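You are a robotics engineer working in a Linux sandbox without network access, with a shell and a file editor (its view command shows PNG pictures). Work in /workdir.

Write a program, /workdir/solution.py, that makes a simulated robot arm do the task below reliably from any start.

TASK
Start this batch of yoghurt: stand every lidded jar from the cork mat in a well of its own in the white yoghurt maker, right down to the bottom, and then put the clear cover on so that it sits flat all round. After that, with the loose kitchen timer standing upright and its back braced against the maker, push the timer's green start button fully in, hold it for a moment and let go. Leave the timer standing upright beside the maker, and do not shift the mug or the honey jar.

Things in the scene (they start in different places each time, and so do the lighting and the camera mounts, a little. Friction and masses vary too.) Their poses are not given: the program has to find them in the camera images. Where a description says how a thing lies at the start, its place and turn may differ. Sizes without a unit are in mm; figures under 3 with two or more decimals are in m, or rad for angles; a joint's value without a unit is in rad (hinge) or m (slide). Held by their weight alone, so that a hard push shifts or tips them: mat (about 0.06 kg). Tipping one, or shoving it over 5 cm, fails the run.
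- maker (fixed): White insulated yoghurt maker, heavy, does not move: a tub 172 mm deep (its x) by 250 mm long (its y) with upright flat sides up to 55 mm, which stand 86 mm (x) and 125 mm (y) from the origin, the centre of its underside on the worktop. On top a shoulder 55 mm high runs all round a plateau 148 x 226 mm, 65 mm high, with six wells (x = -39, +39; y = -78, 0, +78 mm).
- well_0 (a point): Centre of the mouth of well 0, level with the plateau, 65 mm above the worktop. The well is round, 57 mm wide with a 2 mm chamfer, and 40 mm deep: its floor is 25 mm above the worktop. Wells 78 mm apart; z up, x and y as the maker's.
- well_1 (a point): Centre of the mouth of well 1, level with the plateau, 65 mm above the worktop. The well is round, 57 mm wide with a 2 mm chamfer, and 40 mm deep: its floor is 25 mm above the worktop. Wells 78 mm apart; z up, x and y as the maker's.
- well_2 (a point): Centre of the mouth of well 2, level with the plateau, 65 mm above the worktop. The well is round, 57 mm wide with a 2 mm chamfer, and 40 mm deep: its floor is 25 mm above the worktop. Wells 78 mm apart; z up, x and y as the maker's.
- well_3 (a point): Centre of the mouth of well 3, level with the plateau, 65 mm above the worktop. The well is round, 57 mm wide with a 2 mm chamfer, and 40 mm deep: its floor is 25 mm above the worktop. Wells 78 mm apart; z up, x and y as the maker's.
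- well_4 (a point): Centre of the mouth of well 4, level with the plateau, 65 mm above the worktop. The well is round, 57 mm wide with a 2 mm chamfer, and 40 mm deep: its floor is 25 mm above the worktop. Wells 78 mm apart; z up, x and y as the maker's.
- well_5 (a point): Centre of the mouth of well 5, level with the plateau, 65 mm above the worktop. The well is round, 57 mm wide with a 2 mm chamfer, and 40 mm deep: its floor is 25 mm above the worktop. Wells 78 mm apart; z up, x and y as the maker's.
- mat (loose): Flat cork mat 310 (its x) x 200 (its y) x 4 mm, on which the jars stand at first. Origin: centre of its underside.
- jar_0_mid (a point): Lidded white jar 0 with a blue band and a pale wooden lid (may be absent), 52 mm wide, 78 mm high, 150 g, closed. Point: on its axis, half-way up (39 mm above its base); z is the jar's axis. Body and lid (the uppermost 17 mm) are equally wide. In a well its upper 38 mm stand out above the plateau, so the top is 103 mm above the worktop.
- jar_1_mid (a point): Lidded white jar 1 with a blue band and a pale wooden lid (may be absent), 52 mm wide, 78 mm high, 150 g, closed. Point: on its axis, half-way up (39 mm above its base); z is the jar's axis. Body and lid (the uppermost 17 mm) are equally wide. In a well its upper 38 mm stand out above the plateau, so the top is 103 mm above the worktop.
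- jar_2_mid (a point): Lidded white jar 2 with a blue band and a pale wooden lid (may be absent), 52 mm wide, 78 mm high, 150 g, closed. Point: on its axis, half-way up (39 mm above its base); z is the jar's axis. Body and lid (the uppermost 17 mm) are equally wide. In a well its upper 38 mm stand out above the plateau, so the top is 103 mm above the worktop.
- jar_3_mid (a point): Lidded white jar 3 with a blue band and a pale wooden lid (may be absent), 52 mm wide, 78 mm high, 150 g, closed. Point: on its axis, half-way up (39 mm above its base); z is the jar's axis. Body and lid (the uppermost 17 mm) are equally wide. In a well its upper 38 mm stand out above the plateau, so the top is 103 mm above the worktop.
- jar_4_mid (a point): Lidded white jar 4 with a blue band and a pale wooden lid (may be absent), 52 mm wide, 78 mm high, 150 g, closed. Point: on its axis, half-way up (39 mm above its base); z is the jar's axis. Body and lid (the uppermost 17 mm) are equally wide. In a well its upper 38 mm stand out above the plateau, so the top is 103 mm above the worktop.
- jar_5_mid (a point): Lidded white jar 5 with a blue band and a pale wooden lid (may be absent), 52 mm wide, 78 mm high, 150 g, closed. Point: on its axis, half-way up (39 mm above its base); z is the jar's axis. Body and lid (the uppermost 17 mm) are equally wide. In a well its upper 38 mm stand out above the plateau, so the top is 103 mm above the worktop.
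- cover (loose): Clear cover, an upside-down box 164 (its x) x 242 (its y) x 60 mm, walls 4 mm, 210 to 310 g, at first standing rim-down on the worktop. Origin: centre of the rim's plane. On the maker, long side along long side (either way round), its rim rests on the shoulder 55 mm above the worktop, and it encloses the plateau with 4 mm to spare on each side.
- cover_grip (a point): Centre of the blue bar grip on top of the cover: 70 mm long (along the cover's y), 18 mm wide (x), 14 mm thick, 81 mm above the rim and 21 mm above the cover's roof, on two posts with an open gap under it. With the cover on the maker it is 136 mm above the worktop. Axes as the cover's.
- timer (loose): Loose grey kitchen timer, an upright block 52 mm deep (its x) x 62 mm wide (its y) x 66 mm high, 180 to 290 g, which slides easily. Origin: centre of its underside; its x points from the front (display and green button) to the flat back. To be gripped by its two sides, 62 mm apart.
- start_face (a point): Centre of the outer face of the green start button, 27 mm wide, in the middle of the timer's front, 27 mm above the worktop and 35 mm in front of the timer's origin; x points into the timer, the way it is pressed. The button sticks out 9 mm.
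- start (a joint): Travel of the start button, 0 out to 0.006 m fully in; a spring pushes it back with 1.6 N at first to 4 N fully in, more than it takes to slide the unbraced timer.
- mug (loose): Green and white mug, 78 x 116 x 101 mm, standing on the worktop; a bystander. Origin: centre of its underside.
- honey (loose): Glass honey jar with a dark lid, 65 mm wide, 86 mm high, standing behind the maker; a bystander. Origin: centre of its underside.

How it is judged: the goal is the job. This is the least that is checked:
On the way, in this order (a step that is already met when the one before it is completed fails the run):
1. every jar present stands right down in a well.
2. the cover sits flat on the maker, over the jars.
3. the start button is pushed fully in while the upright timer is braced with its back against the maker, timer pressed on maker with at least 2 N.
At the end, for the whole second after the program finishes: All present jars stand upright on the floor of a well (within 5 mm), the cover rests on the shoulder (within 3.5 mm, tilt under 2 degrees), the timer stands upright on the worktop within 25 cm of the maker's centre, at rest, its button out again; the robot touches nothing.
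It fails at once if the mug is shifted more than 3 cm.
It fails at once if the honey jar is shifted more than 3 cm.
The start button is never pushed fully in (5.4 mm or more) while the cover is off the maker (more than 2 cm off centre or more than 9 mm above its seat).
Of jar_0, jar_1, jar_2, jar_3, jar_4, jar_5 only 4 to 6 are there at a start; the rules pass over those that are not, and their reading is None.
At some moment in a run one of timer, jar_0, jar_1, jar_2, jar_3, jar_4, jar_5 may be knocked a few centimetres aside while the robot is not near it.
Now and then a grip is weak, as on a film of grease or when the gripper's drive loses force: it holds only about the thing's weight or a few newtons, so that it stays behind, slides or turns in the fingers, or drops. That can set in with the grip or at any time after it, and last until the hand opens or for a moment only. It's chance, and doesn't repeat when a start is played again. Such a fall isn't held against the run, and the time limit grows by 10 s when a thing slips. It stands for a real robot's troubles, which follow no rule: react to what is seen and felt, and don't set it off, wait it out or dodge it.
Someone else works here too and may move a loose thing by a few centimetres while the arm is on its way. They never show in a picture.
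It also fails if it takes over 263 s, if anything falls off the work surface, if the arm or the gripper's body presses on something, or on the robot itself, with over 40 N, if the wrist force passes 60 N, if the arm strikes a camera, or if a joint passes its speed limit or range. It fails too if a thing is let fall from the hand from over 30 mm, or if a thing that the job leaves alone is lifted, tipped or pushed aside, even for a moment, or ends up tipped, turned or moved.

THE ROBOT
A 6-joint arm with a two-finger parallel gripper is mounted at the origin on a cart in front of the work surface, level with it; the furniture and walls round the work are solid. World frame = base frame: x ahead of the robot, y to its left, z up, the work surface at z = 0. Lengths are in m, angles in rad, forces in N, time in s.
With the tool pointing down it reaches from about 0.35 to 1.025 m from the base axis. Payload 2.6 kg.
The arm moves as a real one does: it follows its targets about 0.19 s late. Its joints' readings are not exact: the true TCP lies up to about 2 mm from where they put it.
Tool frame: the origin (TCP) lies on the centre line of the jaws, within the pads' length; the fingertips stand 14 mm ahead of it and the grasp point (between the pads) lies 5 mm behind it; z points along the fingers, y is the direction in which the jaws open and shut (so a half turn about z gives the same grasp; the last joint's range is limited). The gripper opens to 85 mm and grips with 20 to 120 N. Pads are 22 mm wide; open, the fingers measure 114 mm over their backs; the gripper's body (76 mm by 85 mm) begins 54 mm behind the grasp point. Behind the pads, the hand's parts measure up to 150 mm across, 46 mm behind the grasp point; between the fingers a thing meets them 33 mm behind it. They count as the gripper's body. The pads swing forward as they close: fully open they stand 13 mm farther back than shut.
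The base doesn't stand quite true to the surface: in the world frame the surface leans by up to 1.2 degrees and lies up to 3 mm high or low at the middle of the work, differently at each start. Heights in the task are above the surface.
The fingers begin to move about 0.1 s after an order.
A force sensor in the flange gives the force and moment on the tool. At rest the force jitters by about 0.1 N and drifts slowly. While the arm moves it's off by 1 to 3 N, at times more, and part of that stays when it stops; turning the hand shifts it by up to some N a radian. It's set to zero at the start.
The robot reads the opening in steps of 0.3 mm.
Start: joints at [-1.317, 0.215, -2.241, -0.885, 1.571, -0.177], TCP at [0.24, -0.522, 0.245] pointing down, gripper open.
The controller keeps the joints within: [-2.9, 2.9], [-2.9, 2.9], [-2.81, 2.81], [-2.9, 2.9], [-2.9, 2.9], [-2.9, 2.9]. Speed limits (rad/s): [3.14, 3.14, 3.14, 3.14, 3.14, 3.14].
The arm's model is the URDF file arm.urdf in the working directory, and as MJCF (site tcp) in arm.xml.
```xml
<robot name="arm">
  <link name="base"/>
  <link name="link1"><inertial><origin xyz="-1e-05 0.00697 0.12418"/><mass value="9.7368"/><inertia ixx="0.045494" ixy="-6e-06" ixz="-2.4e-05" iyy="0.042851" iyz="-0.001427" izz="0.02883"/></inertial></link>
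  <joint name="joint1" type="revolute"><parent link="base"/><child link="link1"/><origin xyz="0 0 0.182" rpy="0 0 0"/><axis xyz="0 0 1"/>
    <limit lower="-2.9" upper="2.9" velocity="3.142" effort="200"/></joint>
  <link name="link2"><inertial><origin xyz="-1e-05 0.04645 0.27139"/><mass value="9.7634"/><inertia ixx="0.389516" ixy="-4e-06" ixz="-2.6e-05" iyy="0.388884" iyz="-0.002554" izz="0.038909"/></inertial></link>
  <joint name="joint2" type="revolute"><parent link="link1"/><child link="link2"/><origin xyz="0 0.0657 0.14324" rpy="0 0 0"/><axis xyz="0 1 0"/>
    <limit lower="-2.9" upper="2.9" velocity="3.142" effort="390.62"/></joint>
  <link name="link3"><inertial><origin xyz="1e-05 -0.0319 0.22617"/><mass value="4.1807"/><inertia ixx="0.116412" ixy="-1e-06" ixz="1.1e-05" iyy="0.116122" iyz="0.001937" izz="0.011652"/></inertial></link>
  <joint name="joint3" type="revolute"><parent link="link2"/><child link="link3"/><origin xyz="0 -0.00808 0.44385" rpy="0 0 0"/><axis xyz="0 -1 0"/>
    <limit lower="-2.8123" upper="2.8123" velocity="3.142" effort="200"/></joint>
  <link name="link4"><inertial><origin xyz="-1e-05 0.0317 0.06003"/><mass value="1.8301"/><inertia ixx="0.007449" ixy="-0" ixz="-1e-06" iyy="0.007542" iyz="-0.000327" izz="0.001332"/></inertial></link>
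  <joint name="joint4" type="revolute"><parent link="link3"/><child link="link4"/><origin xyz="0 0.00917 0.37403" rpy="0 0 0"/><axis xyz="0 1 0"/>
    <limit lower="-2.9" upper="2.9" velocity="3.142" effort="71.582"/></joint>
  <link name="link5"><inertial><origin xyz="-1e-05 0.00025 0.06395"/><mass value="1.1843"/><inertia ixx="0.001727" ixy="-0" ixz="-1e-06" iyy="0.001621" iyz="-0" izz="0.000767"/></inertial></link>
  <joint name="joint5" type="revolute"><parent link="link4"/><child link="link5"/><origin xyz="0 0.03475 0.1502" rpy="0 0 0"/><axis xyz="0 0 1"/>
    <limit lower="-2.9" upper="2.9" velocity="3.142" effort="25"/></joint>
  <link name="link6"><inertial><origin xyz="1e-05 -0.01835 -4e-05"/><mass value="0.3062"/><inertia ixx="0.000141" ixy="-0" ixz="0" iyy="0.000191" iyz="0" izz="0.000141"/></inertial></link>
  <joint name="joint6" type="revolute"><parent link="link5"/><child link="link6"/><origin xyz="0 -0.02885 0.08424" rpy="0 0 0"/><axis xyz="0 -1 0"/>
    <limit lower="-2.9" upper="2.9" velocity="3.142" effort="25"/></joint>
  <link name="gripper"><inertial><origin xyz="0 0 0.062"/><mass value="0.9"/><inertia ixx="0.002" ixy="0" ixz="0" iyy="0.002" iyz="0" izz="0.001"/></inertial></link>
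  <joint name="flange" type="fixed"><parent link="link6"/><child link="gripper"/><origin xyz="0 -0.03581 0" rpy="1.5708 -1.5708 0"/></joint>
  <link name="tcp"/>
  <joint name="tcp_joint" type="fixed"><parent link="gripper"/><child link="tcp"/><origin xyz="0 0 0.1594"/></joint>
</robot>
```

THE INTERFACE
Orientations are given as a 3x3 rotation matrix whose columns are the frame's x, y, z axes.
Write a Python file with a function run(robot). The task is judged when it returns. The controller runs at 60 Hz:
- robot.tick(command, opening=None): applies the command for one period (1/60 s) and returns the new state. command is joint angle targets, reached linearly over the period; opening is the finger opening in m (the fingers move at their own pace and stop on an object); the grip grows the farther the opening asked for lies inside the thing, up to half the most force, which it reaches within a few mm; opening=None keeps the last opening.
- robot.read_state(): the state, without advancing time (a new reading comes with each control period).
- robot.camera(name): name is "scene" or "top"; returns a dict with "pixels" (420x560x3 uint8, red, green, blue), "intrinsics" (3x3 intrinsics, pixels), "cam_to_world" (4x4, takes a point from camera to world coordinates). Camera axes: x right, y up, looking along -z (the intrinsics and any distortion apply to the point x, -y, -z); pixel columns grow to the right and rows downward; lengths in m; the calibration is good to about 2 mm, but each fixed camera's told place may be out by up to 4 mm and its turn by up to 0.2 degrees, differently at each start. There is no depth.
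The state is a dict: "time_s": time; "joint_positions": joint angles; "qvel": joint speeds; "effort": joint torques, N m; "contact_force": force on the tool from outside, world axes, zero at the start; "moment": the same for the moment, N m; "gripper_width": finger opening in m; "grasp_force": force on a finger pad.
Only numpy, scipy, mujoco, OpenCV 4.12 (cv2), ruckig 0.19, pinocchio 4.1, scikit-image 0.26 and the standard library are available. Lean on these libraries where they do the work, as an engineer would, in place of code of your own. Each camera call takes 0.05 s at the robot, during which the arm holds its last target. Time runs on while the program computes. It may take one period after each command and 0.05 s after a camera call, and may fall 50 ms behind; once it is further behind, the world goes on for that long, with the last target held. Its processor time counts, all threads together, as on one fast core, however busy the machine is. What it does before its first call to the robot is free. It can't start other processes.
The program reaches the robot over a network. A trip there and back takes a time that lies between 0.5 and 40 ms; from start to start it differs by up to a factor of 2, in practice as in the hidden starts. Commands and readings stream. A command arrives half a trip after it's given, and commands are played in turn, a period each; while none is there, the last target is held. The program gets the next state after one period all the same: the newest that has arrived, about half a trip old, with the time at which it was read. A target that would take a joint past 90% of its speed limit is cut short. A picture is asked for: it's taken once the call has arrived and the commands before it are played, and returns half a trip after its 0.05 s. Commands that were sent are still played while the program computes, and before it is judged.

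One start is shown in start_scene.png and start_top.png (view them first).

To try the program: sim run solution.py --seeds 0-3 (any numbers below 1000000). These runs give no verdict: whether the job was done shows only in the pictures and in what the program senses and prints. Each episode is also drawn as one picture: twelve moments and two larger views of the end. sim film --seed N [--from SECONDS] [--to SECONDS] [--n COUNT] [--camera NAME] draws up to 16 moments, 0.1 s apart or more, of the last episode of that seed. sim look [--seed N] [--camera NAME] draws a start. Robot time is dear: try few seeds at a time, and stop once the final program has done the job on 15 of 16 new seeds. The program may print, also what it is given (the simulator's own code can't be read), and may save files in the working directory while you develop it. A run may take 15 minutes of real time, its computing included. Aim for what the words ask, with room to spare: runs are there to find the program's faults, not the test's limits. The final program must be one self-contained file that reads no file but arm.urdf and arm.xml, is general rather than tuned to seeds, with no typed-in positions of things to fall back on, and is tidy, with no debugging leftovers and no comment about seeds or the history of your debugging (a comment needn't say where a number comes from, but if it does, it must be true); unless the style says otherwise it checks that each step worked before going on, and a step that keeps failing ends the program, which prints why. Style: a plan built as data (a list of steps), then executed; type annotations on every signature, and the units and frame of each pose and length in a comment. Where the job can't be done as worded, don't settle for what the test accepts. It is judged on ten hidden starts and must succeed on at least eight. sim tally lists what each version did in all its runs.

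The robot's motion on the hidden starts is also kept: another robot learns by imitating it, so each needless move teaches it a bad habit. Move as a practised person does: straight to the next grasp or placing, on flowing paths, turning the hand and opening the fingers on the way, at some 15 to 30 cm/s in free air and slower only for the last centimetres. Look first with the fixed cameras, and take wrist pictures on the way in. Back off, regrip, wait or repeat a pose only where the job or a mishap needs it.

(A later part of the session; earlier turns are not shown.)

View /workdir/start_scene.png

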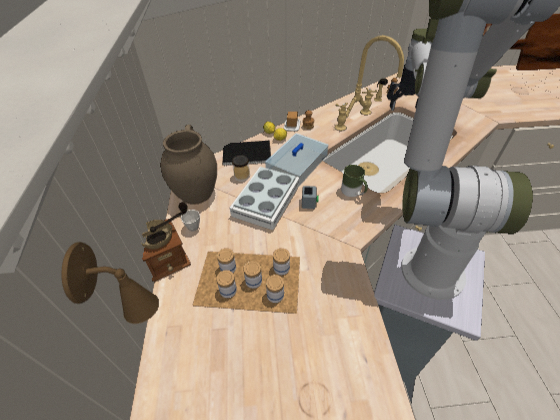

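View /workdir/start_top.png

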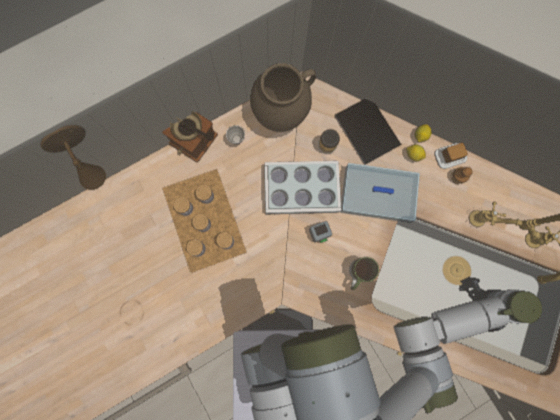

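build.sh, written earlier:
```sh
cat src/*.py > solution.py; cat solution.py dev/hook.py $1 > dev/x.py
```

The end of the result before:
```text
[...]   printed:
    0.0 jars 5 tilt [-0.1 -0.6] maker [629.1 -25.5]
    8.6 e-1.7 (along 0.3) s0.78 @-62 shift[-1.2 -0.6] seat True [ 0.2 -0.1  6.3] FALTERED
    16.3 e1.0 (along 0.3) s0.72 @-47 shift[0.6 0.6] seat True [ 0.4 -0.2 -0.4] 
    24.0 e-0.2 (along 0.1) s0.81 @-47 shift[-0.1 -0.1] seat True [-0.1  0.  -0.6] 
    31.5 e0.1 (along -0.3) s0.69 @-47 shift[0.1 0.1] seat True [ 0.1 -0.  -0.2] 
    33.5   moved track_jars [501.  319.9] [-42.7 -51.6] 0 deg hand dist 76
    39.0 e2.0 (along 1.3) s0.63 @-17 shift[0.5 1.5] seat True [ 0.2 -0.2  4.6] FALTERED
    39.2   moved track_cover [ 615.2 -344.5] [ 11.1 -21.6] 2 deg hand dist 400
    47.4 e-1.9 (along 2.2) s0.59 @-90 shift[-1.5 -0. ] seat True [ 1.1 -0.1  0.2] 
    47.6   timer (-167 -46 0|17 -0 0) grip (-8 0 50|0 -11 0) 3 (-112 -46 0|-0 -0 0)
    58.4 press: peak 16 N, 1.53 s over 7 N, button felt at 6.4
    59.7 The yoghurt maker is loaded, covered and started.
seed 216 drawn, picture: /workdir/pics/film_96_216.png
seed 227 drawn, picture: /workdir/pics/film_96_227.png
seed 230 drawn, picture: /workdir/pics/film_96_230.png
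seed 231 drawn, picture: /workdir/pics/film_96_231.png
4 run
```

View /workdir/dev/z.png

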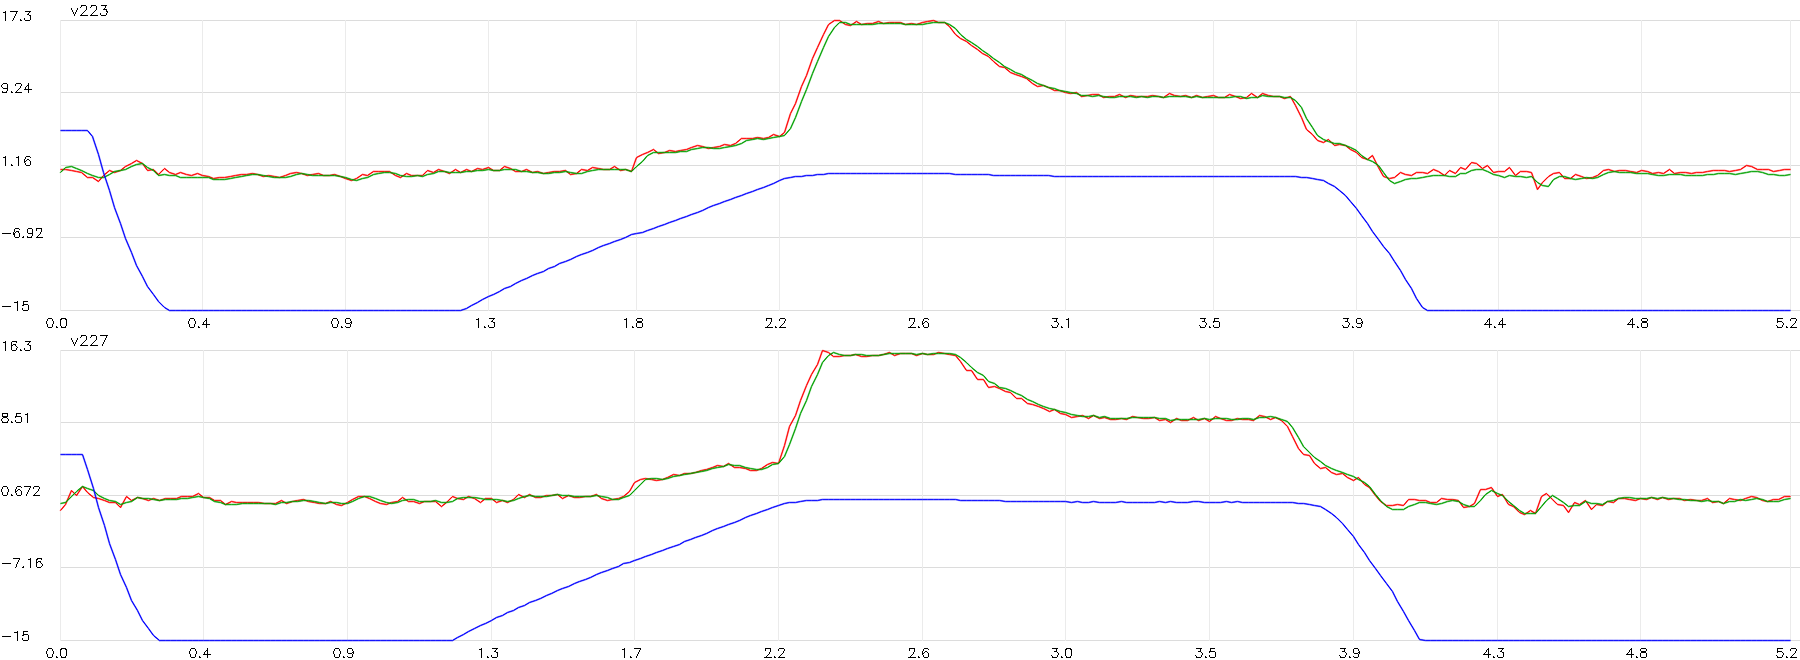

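```bash
cd /workdir && python dev/a2.py data/v216.pkl 42 52 dev/y.png; sim film --seed 216 --from 45 --to 49 --n 12
```

View /workdir/dev/y.png

```text
picture: /workdir/pics/part_6_216.png
```

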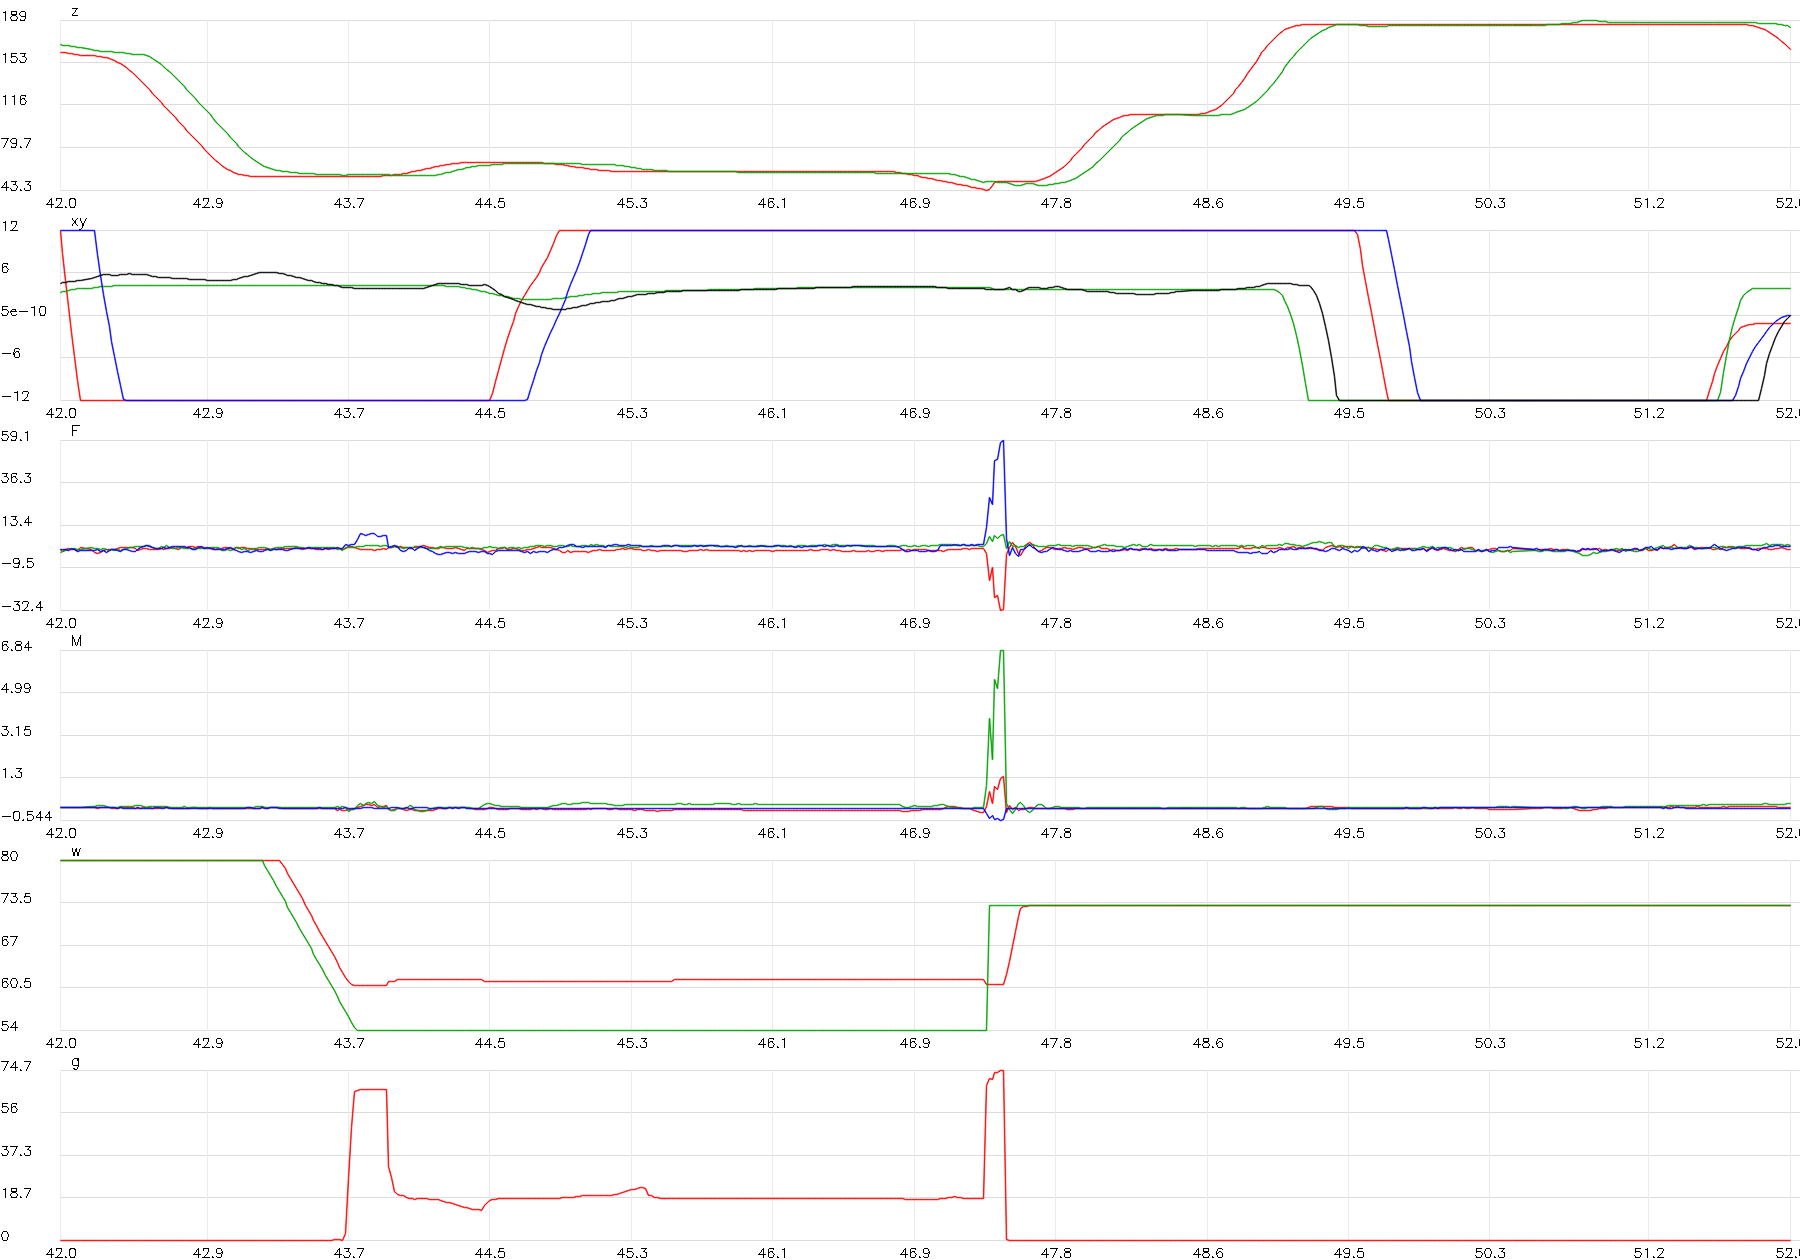

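```bash
cd /workdir && cat > dev/e16.py <<'EOF'
import sys; sys.path.insert(0,'dev')
from sub import sub
J='src/4_job.py'
sub(J,'''        if bracing and not arm.feel(moved(arm.goal, 0.018 * inward), 0.015, 3.0):
            raise Mishap("the timer does not meet the maker")
''','''        if bracing and not arm.feel(moved(arm.goal, 0.018 * inward), 0.015, 3.0):
            arm.release(TIMER_OPENING)
            raise Mishap("the timer was not felt to meet the maker")
''','arm.feel(at_height(arm.goal, 0.04), 0.03, 4.0)','arm.feel(at_height(arm.goal, 0.04), 0.018, 4.0)',
'''    def withdraw(self) -> None:
        """Lift the hand clear of the timer, turning it upright if the arm's range allows."""''','''    def withdraw(self, z: float = TIMER_HEIGHT + FINGERTIP + HEADROOM) -> None:
        """Lift the hand off the timer to a height (m), turning it upright if the arm's range allows."""''',
'max(arm.goal[2], TIMER_HEIGHT + FINGERTIP + HEADROOM))','max(arm.goal[2], z))',
'''        self.free_hand()
        self.withdraw()
''','''        self.free_hand()
        self.withdraw(VIEW_HEIGHT)
''',
'BAR_VIEW = 0.19  # m: height of the TCP at which the fingers leave the cover\'s grip in view','VIEW_HEIGHT = 0.19  # m: height of the TCP at which the fingers leave the cover\'s grip or the timer in view',
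'BAR_VIEW','VIEW_HEIGHT')
EOF
python dev/e16.py; sh dev/build.sh; python -m pyflakes solution.py; awk 'length>120' solution.py; sed -n '/^class Cook/,/^# -.* the plan/p' solution.py | sed -n '/    # timer/,$p' | head -150
```

```text
    # timer

    def pressing_pose(self, timer: Array, gap: float, flip: float) -> Array:
        """Hand pose, leaning back, with the shut fingers a gap (m) before the button of a timer;
        flip (rad) is zero or a half turn."""
        lean = pose_at(BUTTON - (gap, 0, 0.002), 0.0, -0.2)
        return compose(timer, compose(lean, pose_at((-0.011, 0, FINGERTIP), flip)))

    def timer_routes(self) -> Iterator[list[Array]]:
        """Ways from where the timer stands to the maker's front or one of its ends, as timer poses
        on the worktop; the last has its back on the maker and the one before is lined up with it."""
        timer, maker = self.kitchen.timer, self.kitchen.maker
        berths = [pose_at((-MAKER_HALF[0] - TIMER_HALF[0], np.clip(inner(maker, timer[:3])[1], -0.07, 0.05), 0)),
                  *(pose_at((-0.03, side * (MAKER_HALF[1] + TIMER_HALF[0]), 0), -side * np.pi / 2) for side in (1, -1))]
        for berth in berths:
            braced = compose(maker, berth)
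            if self.kitchen.on_mat(braced):
                continue
            side = np.sign(berth[1] if berth[3] else inner(maker, timer[:3])[1])
            corner = outer(maker, (-MAKER_HALF[0] - 0.065, side * (MAKER_HALF[1] + 0.065), 0))
            lined_up = braced[:3] - 0.04 * heading(braced[3])
            turn = wrap(braced[3] - timer[3])
            for points in ([timer[:3], lined_up], [timer[:3], corner, lined_up]):
                gone = np.cumsum([0.0] + [apart(*pair) + 1e-6 for pair in zip(points, points[1:])])
                yield [*(pose_at(point, timer[3] + turn * share) for point, share in zip(points, gone / gone[-1])),
                       pose_at(braced[:3], timer[3] + turn)]

    def timer_move(self) -> tuple[list[Array], list[Array]]:
        """The shortest clear way to brace the timer that the arm can follow, as the timer's poses
        and the hand's, from the grasp on. From too near the base it only leads out to the maker."""
        arm, kitchen = self.arm, self.kitchen
        solids, outline = kitchen.solids(kitchen.timer), hand_outline(TIMER_OPENING)
        block = grid((0, 0), TIMER_HALF, 0.026, 0.02).reshape(-1, 3)
        options = []
        for route, (lean, forward, up) in product(self.timer_routes(), TIMER_GRIPS + FETCH_GRIPS):
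            if lean < 0 and np.hypot(*route[0][:2]) > np.hypot(*route[-2][:2]) - 0.01:
                continue
            grip = pose_at((-forward, 0, up), 0.0, -lean)
            hand = outer(grip, outline)
            poses = np.vstack([np.linspace(*pair, 5) for pair in zip(route[:-2], route[1:-1])])
            way = route[:-1] if lean < 0 else route
            swept = np.vstack([*(outer(pose, np.vstack([hand, block])) for pose in poses), outer(way[-1], hand)])
            cost = (500 * max(0.0, 0.008 - clearance(swept, solids)) + abs(lean - TIMER_GRIPS[0][0]) + (lean < 0)
                    + 5 * sum(apart(*pair) for pair in zip(route, route[1:])) + 0.3 * abs(route[-1][3] - route[0][3]))
            for flip in (-np.pi, 0.0, np.pi):
                yaw, flipped = wrap(route[0][3]) + flip, compose(grip, pose_at((0, 0, 0), flip))
                options.append((cost + 0.3 * abs(yaw - arm.goal[3]), way, poses, route[-1], flipped, yaw))
        for _, way, poses, braced, grip, yaw in sorted(options, key=lambda option: option[0]):
            def hand_for(timer: Array, hand: Array) -> Array:
                """A hand pose, its yaw counted on from the grasp as far as the timer has turned."""
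                return self.facing(hand, yaw + timer[3] - way[0][3])
            hands = [hand_for(timer, compose(timer, grip)) for timer in way]
            needed = [*(at_height(hands[0], z) for z in (0.11, 0.16)), hands[-1],
                      hand_for(braced, self.pressing_pose(braced, PRESS_GAP, grip[3])),
                      *(hand_for(timer, compose(timer, grip)) for timer in poses)]
            if all(arm.reaches(hand, solids) for hand in needed):
                return way, hands
        raise Mishap("the timer cannot be brought to the maker within the arm's range")

    def take_timer(self) -> tuple[list[Array], list[Array]]:
        """Grasp the timer by its sides. Returns the way planned for it, as timer_move does."""
        arm, kitchen = self.arm, self.kitchen
        if apart(arm.goal, kitchen.timer) < 0.02 and arm.goal[2] < TIMER_HEIGHT:  # it is between the fingers
            way, hands = self.timer_move()
            arm.go(hands[0])
        else:
            kitchen.track_timer(kitchen.look("scene"))
            planned, (way, hands) = kitchen.timer.copy(), self.timer_move()
            if apart(arm.goal, kitchen.maker) < 0.05:
                arm.go(at_height(arm.goal, SHOULDER + BAR_MIDDLE + FINGERTIP + HEADROOM), 0.012)
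            self.reach_over(hands[0], TIMER_OPENING, 0.02)
            seen = self.last_look(kitchen.track_timer)
            if (kitchen.timer != planned).any():
                way, hands = self.timer_move()
            room = clearance(outer(hands[0], hand_outline(TIMER_OPENING)), kitchen.solids(kitchen.timer))
            self.come_down(hands[0], seen and room > 0.003)
        arm.grasp(2 * TIMER_HALF[1])
        return way, hands

    def brace_timer(self) -> None:
        """Stand the timer with its back against the maker, or before it if that needs another grasp."""
        arm, kitchen = self.arm, self.kitchen
        way, hands = self.take_timer()
        bracing = kitchen.braced(way[-1])
        arm.go(moved(arm.goal, 0.012 * UP), 0.005)
        for timer, hand in zip(way[1:], hands[1:-1] if bracing else hands[1:]):
            arm.go(moved(hand, 0.012 * UP), 0.025, 0.2)
            kitchen.timer[:] = timer
        arm.finish_turn(0.03)
        inward = heading(way[-1][3])
        arm.go(moved(hands[-1], 0.004 * UP - 0.007 * bracing * inward), 0.001)
        if bracing and not arm.feel(moved(arm.goal, 0.018 * inward), 0.015, 3.0):
            arm.release(TIMER_OPENING)
            raise Mishap("the timer was not felt to meet the maker")
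        arm.feel(moved(arm.goal, -0.009 * UP), 0.015, 4.0)
        arm.release(TIMER_OPENING)
        kitchen.timer[:] = way[-1]

    def regain_timer(self) -> None:
        """After a mishap: find the timer, from here if it can be seen."""
        kitchen = self.kitchen
        self.free_hand()
        self.withdraw(VIEW_HEIGHT)
        if not kitchen.track_timer(kitchen.look("scene")):
            self.find_again(kitchen.survey_timer)

    def press_start(self) -> None:
        """Push the start button fully in, hold it and let go."""
        arm, timer = self.arm, self.kitchen.timer
        flip = np.pi * (abs(wrap(arm.goal[3] - timer[3])) > np.pi / 2)
        ready = self.facing(self.pressing_pose(timer, PRESS_GAP, flip))
        inward = heading(timer[3])
        if arm.goal[2] > TIMER_HEIGHT:
            arm.go(at_height(ready, arm.goal[2]), 0.005)
        arm.go(ready, 0.012, 0.15)
        arm.opening = 0.0
        while arm.strokes or arm.state["gripper_width"] > 0.02:
            arm.tick()
        met = arm.feel(moved(ready, 0.035 * inward), 0.014, 7.0)
        depth = (arm.pose[:3] - ready[:3]) @ inward - PRESS_GAP
        pushes = []
        for _ in range(75):
            arm.tick()
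            pushes.append(-arm.load[:3] @ inward)
            arm.goal[:3] += inward * np.clip(PRESS_FORCE - pushes[-1], -8, 8) * 0.0006 * PERIOD
        arm.go(ready, 0.006, 0.1)
        arm.touching = False
        if not met or min(pushes[-30:]) < 7.0 or abs(depth - BUTTON_TRAVEL) > 0.010:
            raise Mishap("the button was not felt to go fully in against the maker")
        self.started = True


# ---------------------------------------------------------------- the plan
```

```bash
cd /workdir && python - <<'EOF'
import sys; sys.path.insert(0,'dev')
from sub import sub
sub('src/4_job.py','arm.go(at_height(ready, arm.goal[2]), 0.005)','arm.go(pose_at((*ready[:2], arm.goal[2]), ready[3]), 0.005)')
EOF
sh dev/build.sh; sim run solution.py --seeds 240-243 | grep -v drawn; sim run solution.py --seeds 244-247 | grep -v drawn
```

```text
seed 240: ran (65.67 s, 0.22 s of it while the program computed)
  peaks (forces smoothed over 0.04 s; joint_speed as a share of its limit): {'wrist_N': 18.3, 'joint_speed': 0.59}
  printed:
    put the cover on: the thing slipped from the hand
    The yoghurt maker is loaded, covered and started.
seed 241: ran (53.35 s, 0.21 s of it while the program computed)
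  peaks (forces smoothed over 0.04 s; joint_speed as a share of its limit): {'wrist_N': 19.96, 'joint_speed': 0.6}; upsets: ['jar_5 knocked at 17.7 s']
  printed:
    The yoghurt maker is loaded, covered and started.
seed 242: ran (54.67 s, 0.25 s of it while the program computed)
  peaks (forces smoothed over 0.04 s; joint_speed as a share of its limit): {'wrist_N': 19.95, 'joint_speed': 0.61}; upsets: ['timer knocked at 17.2 s', 'cover was moved 24 mm at 35.5 s']
  printed:
    The yoghurt maker is loaded, covered and started.
seed 243: ran (66.79 s, 0.18 s of it while the program computed)
  peaks (forces smoothed over 0.04 s; joint_speed as a share of its limit): {'wrist_N': 20.31, 'joint_speed': 0.29}; upsets: ['timer knocked at 38.2 s']
  printed:
    load jar 2: the thing slipped from the hand
    The yoghurt maker is loaded, covered and started.
4 run
seed 244: ran (60.7 s, 0.23 s of it while the program computed)
  peaks (forces smoothed over 0.04 s; joint_speed as a share of its limit): {'wrist_N': 26.86, 'joint_speed': 0.61}
  printed:
    The yoghurt maker is loaded, covered and started.
seed 245: ran (62.71 s, 0.28 s of it while the program computed)
  peaks (forces smoothed over 0.04 s; joint_speed as a share of its limit): {'wrist_N': 21.67, 'joint_speed': 0.6}; upsets: ['cover was moved 32 mm at 1.5 s', 'jar_5 knocked at 52.6 s']
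  printed:
    The yoghurt maker is loaded, covered and started.
seed 246: ran (54.06 s, 0.26 s of it while the program computed)
  peaks (forces smoothed over 0.04 s; joint_speed as a share of its limit): {'wrist_N': 23.47, 'joint_speed': 0.6}; upsets: ['jar_5 knocked at 42.3 s']
  printed:
    The yoghurt maker is loaded, covered and started.
seed 247: ran (72.66 s, 0.24 s of it while the program computed)
  peaks (forces smoothed over 0.04 s; joint_speed as a share of its limit): {'wrist_N': 29.41, 'joint_speed': 0.43}; upsets: ['jar_0 knocked at 48.9 s']
  printed:
    put the cover on: the thing slipped from the hand
    The yoghurt maker is loaded, covered and started.
4 run
```

```bash
cd /workdir && sim run solution.py --seeds 248-251 | grep -v drawn; sim run solution.py --seeds 252-255 | grep -v drawn; cat > dev/ends.py <<'EOF'
import cv2,glob,os,sys,numpy as np
seeds=range(int(sys.argv[1]),int(sys.argv[2])+1); ims=[]
for s in seeds:
    im=cv2.imread(max(glob.glob(f'pics/film_*_{s}.png'),key=os.path.getmtime))
    t=np.hstack([im[790:1010,170:430],im[800:1020,790:990]]); t=cv2.resize(t,None,fx=2,fy=2,interpolation=cv2.INTER_CUBIC); cv2.putText(t,str(s),(5,25),0,.9,(0,0,255),2); ims.append(t)
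cv2.imwrite(sys.argv[3],np.vstack([np.hstack(ims[i:i+2]) for i in range(0,len(ims),2)]))
EOF
python dev/ends.py 240 247 dev/y.png; python dev/ends.py 248 255 dev/z.png; sim tally | tail -2
```

View /workdir/dev/y.png

View /workdir/dev/z.png

```text
seed 248: ran (64.34 s, 0.22 s of it while the program computed)
  peaks (forces smoothed over 0.04 s; joint_speed as a share of its limit): {'wrist_N': 19.83, 'joint_speed': 0.6}; upsets: ['jar_2 knocked at 42.4 s']
  printed:
    brace the timer: the timer was not felt to meet the maker
    The yoghurt maker is loaded, covered and started.
seed 249: ran (70.86 s, 0.23 s of it while the program computed)
  peaks (forces smoothed over 0.04 s; joint_speed as a share of its limit): {'wrist_N': 18.29, 'joint_speed': 0.59}; upsets: ['jar_5 knocked at 26.1 s']
  printed:
    The yoghurt maker is loaded, covered and started.
seed 250: ran (74.04 s, 0.25 s of it while the program computed)
  peaks (forces smoothed over 0.04 s; joint_speed as a share of its limit): {'wrist_N': 20.64, 'joint_speed': 0.6}
  printed:
    put the cover on: the thing slipped from the hand
    The yoghurt maker is loaded, covered and started.
seed 251: ran (61.37 s, 0.21 s of it while the program computed)
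  peaks (forces smoothed over 0.04 s; joint_speed as a share of its limit): {'wrist_N': 27.08, 'joint_speed': 0.6}; upsets: ['cover was moved 26 mm at 7.5 s', 'jar_4 knocked at 46.0 s']
  printed:
    The yoghurt maker is loaded, covered and started.
4 run
seed 252: ran (75.11 s, 0.15 s of it while the program computed)
  peaks (forces smoothed over 0.04 s; joint_speed as a share of its limit): {'wrist_N': 16.34, 'joint_speed': 0.61}; upsets: ['timer knocked at 12.8 s']
  printed:
    The yoghurt maker is loaded, covered and started.
seed 253: ran (78.93 s, 0.12 s of it while the program computed)
  peaks (forces smoothed over 0.04 s; joint_speed as a share of its limit): {'wrist_N': 22.73, 'joint_speed': 0.6}; upsets: ['jar_3 knocked at 50.2 s', 'cover was moved 15 mm at 59.4 s']
  printed:
    load jar 4: the thing slipped from the hand
    The yoghurt maker is loaded, covered and started.
seed 254: ran (56.87 s, 0.25 s of it while the program computed)
  peaks (forces smoothed over 0.04 s; joint_speed as a share of its limit): {'wrist_N': 27.33, 'joint_speed': 0.61}
  printed:
    put the cover on: the thing slipped from the hand
    The yoghurt maker is loaded, covered and started.
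seed 255: stopped at 283.01 s: out of time (283.01 s, 0.18 s of it while the program computed)
  peaks (forces smoothed over 0.04 s; joint_speed as a share of its limit): {'wrist_N': 19.26, 'joint_speed': 0.57}; upsets: ['cover was moved 26 mm at 34.3 s', 'jar_1 knocked at 42.4 s']
  printed:
    put the cover on: the shoulder was not felt where it should be
4 run
version 19, dev/x.py: 4 runs, on seeds 216,227,230-231; peak wrist force 55 N, highest fall 0 mm, largest shift of a thing to be left alone 0 mm
version 20, solution.py as it stands: 16 runs, on seeds 240-255; peak wrist force 29 N, highest fall 0 mm, largest shift of a thing to be left alone 1 mm
```

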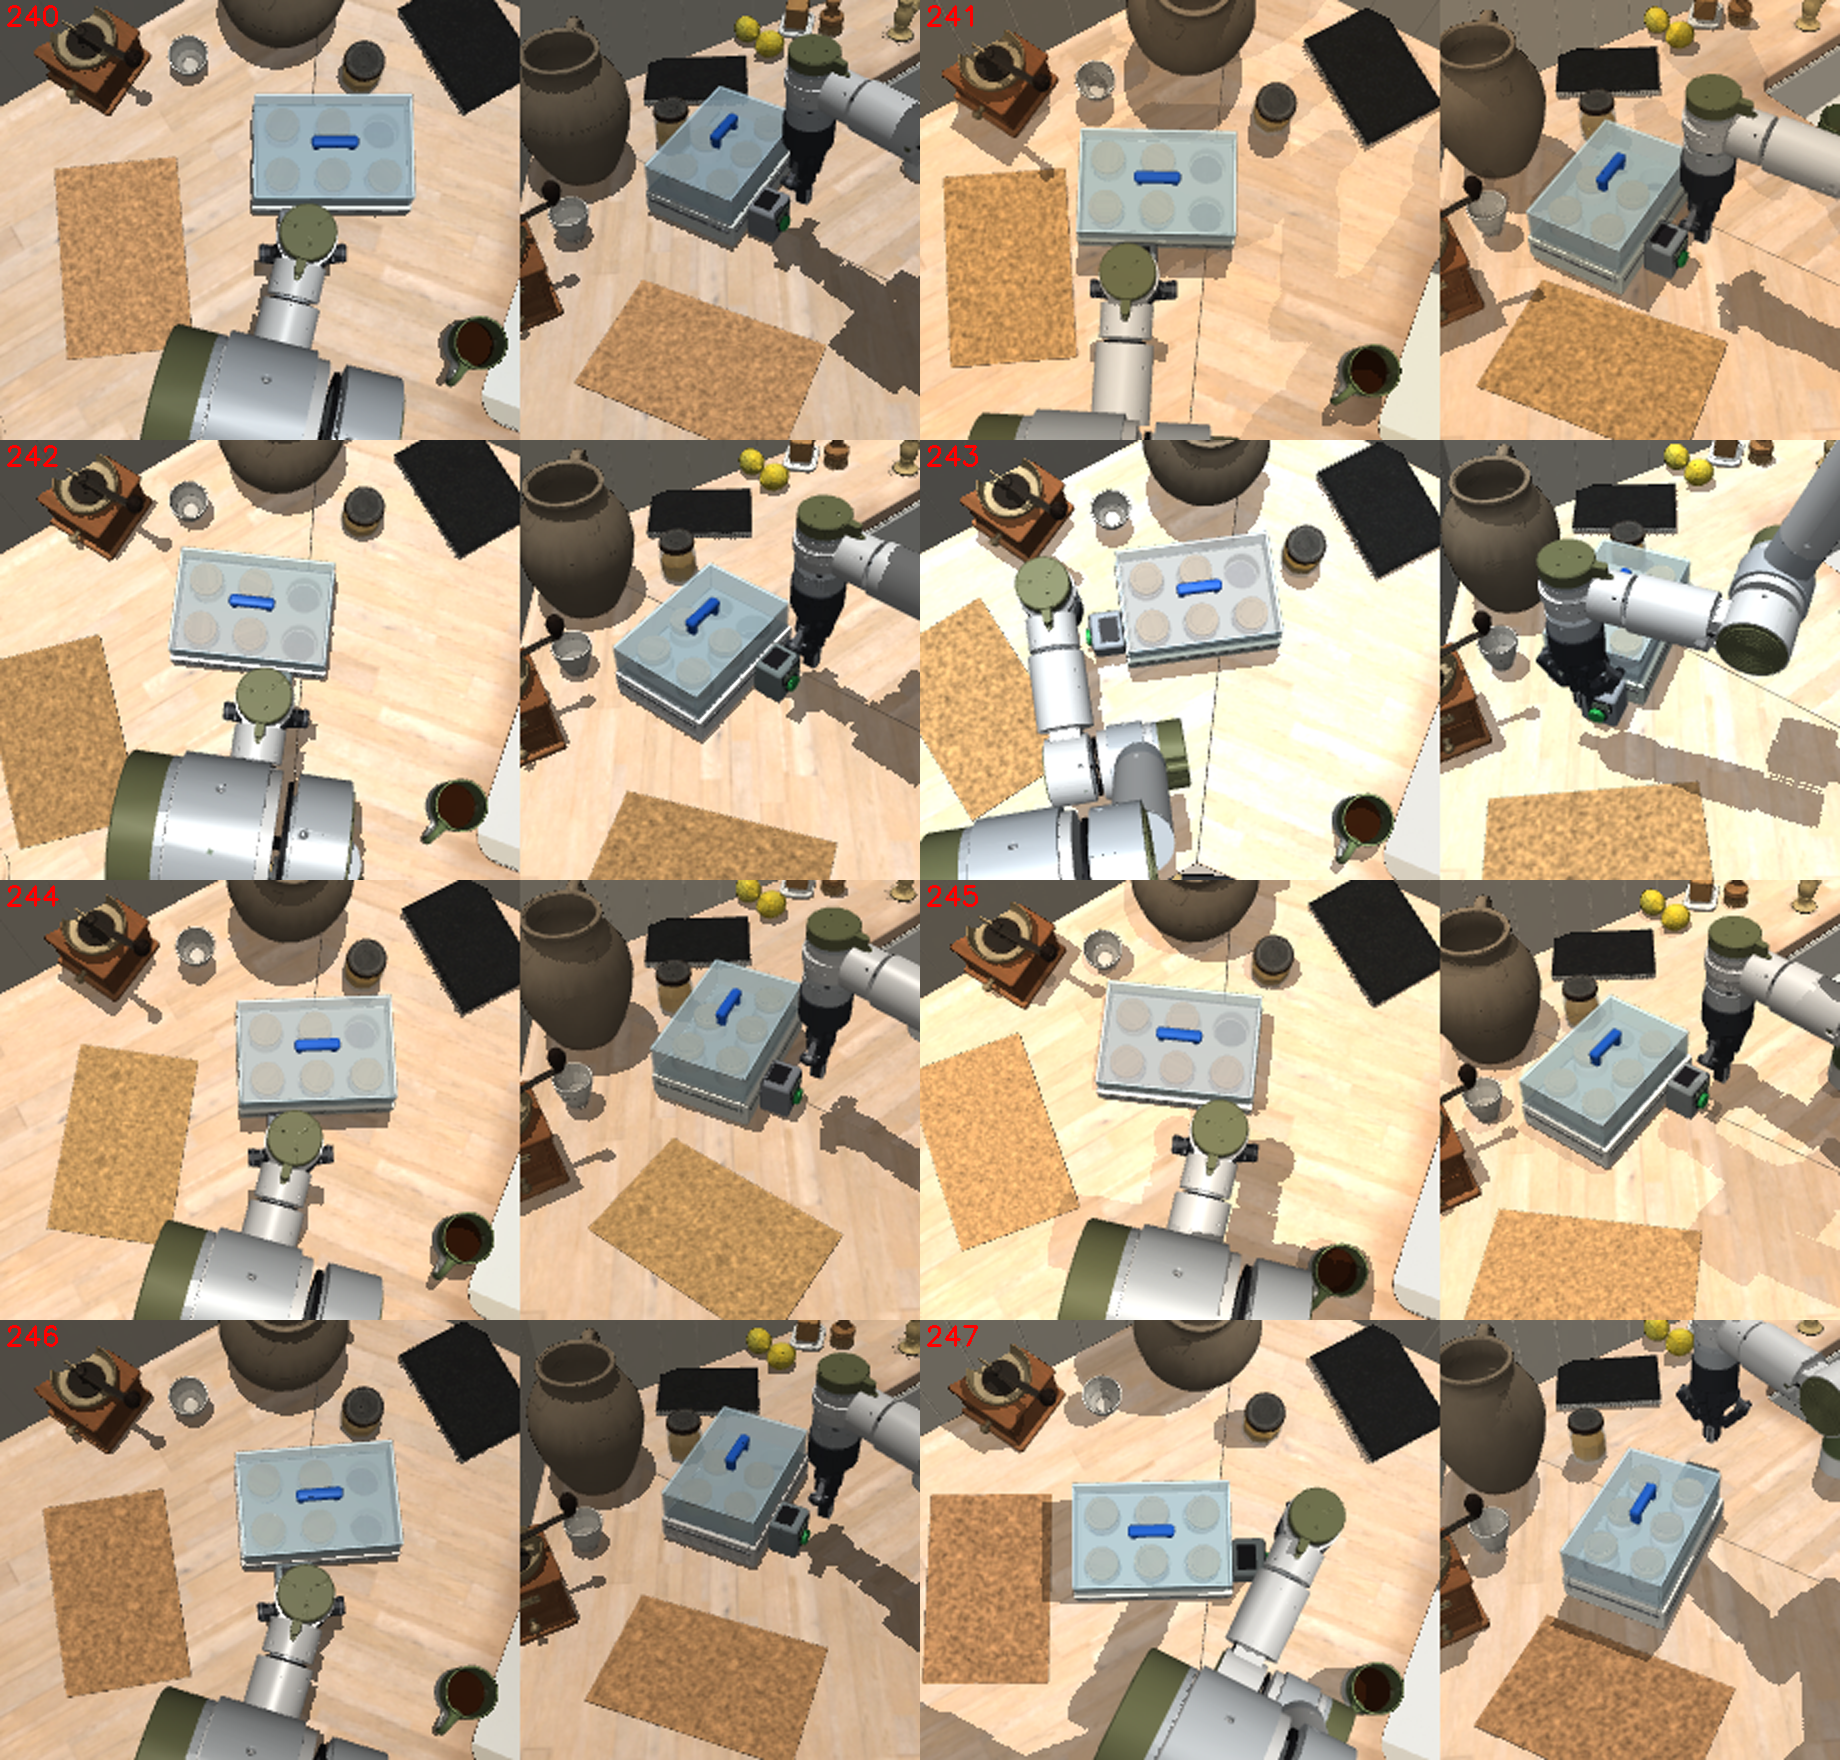

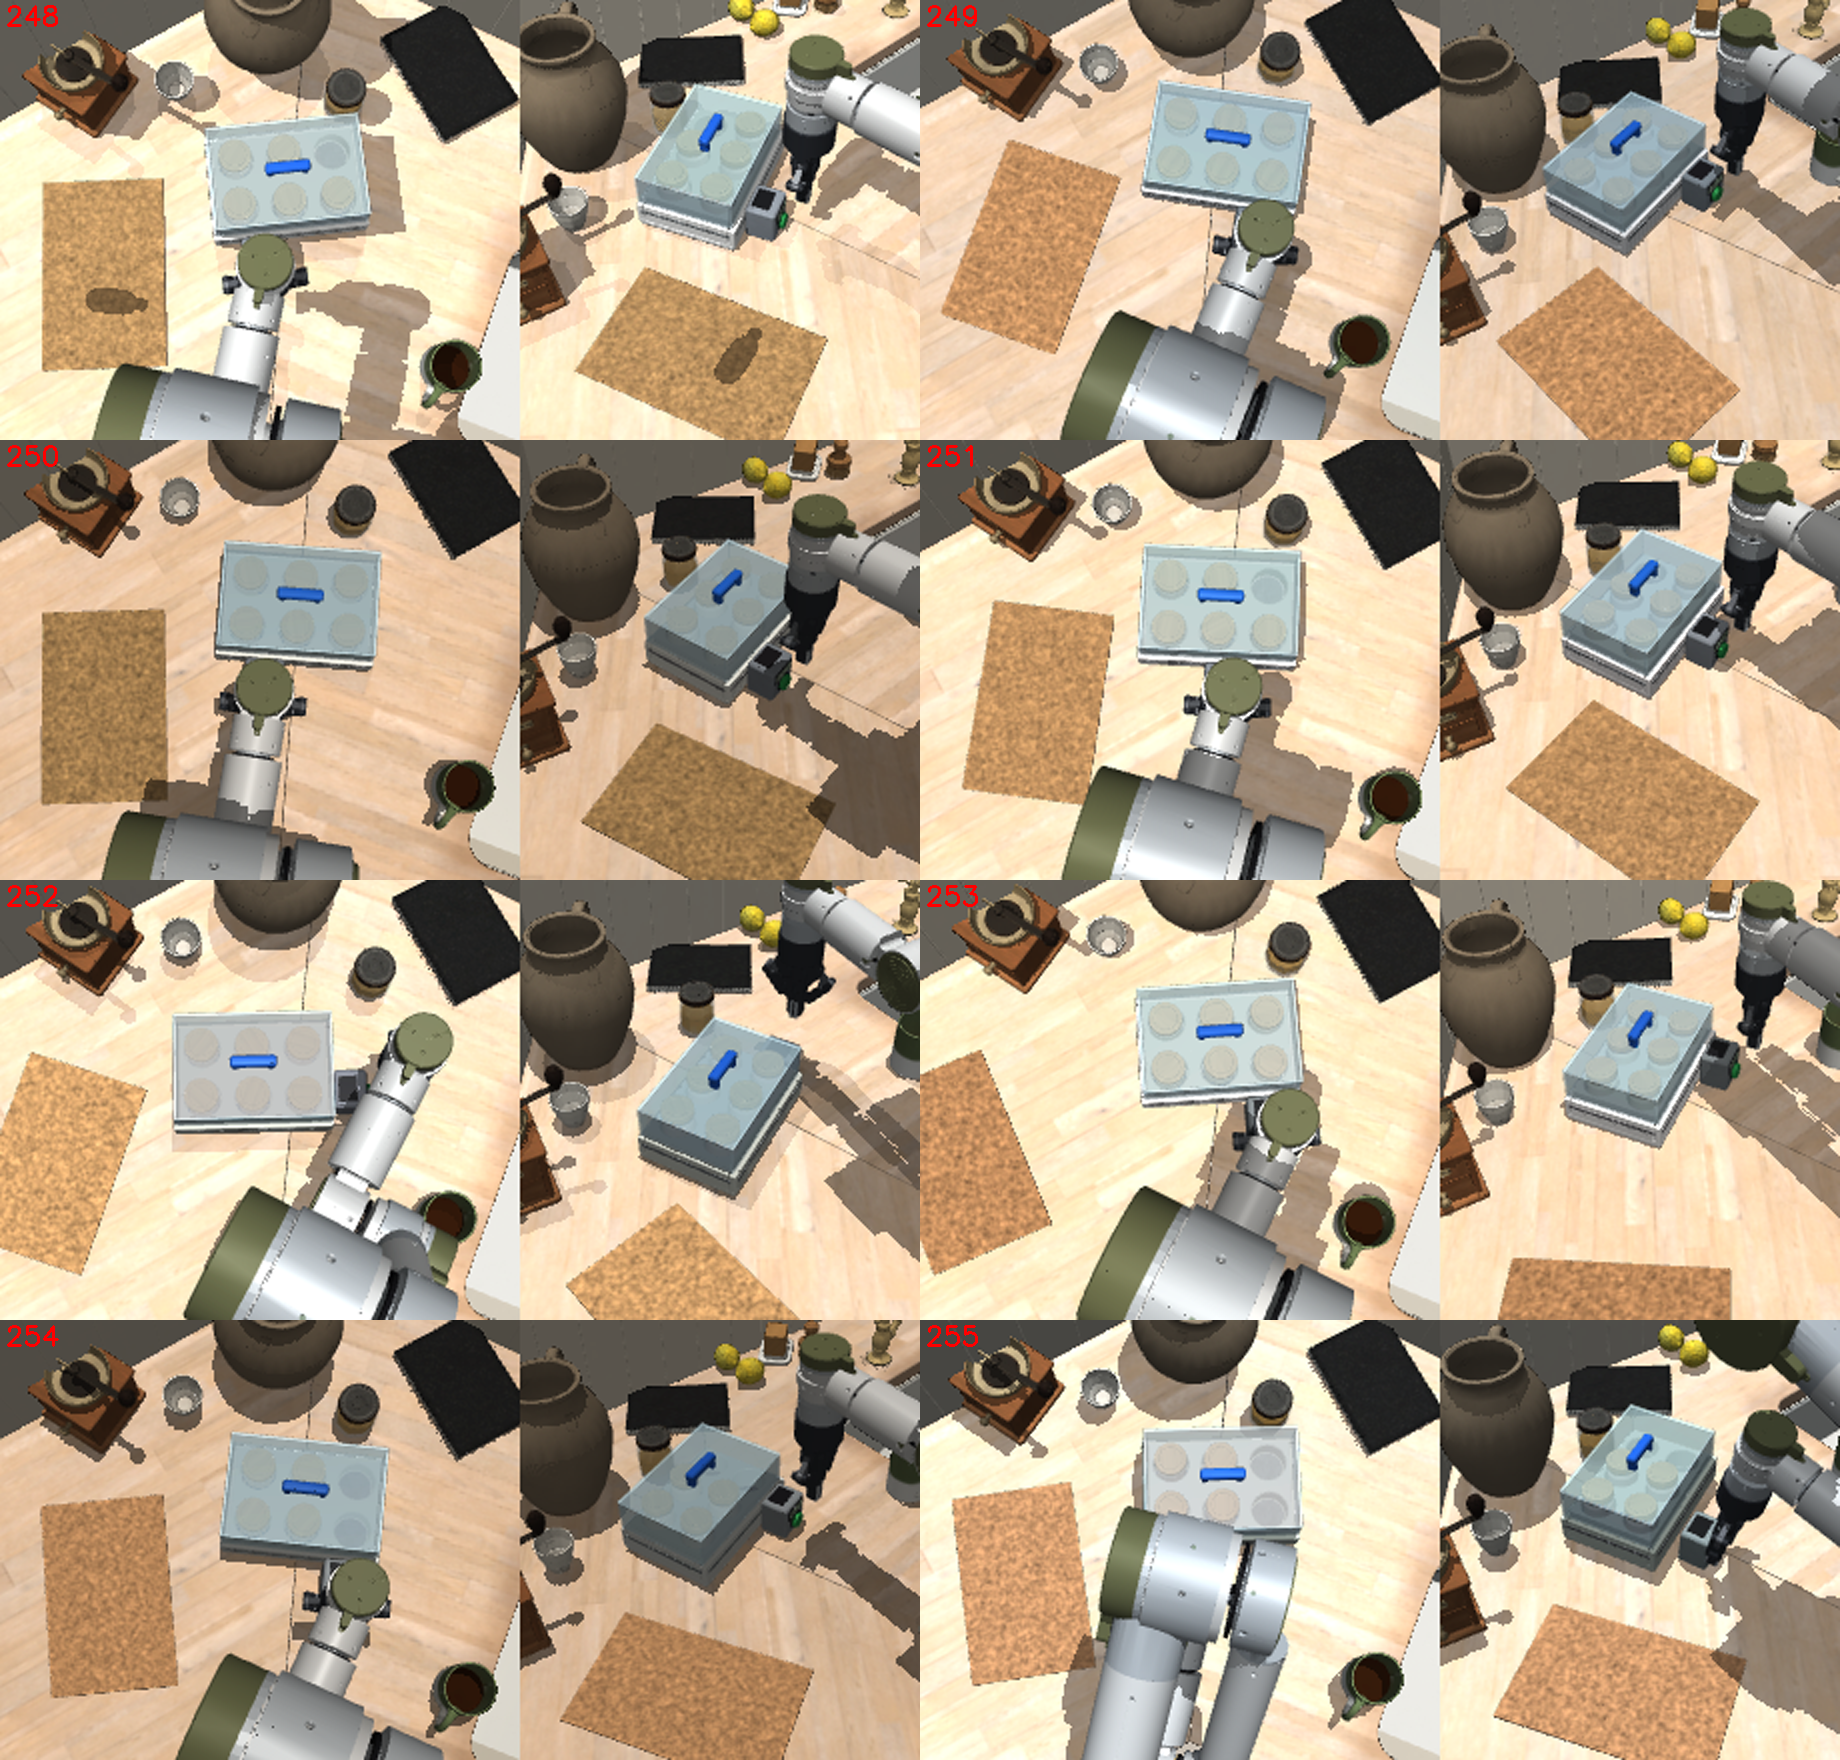

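```bash
cd /workdir && sim film --seed 255 --from 44 --to 56 --n 16
```

```text
picture: /workdir/pics/part_7_255.png
```

View /workdir/pics/part_7_255.png

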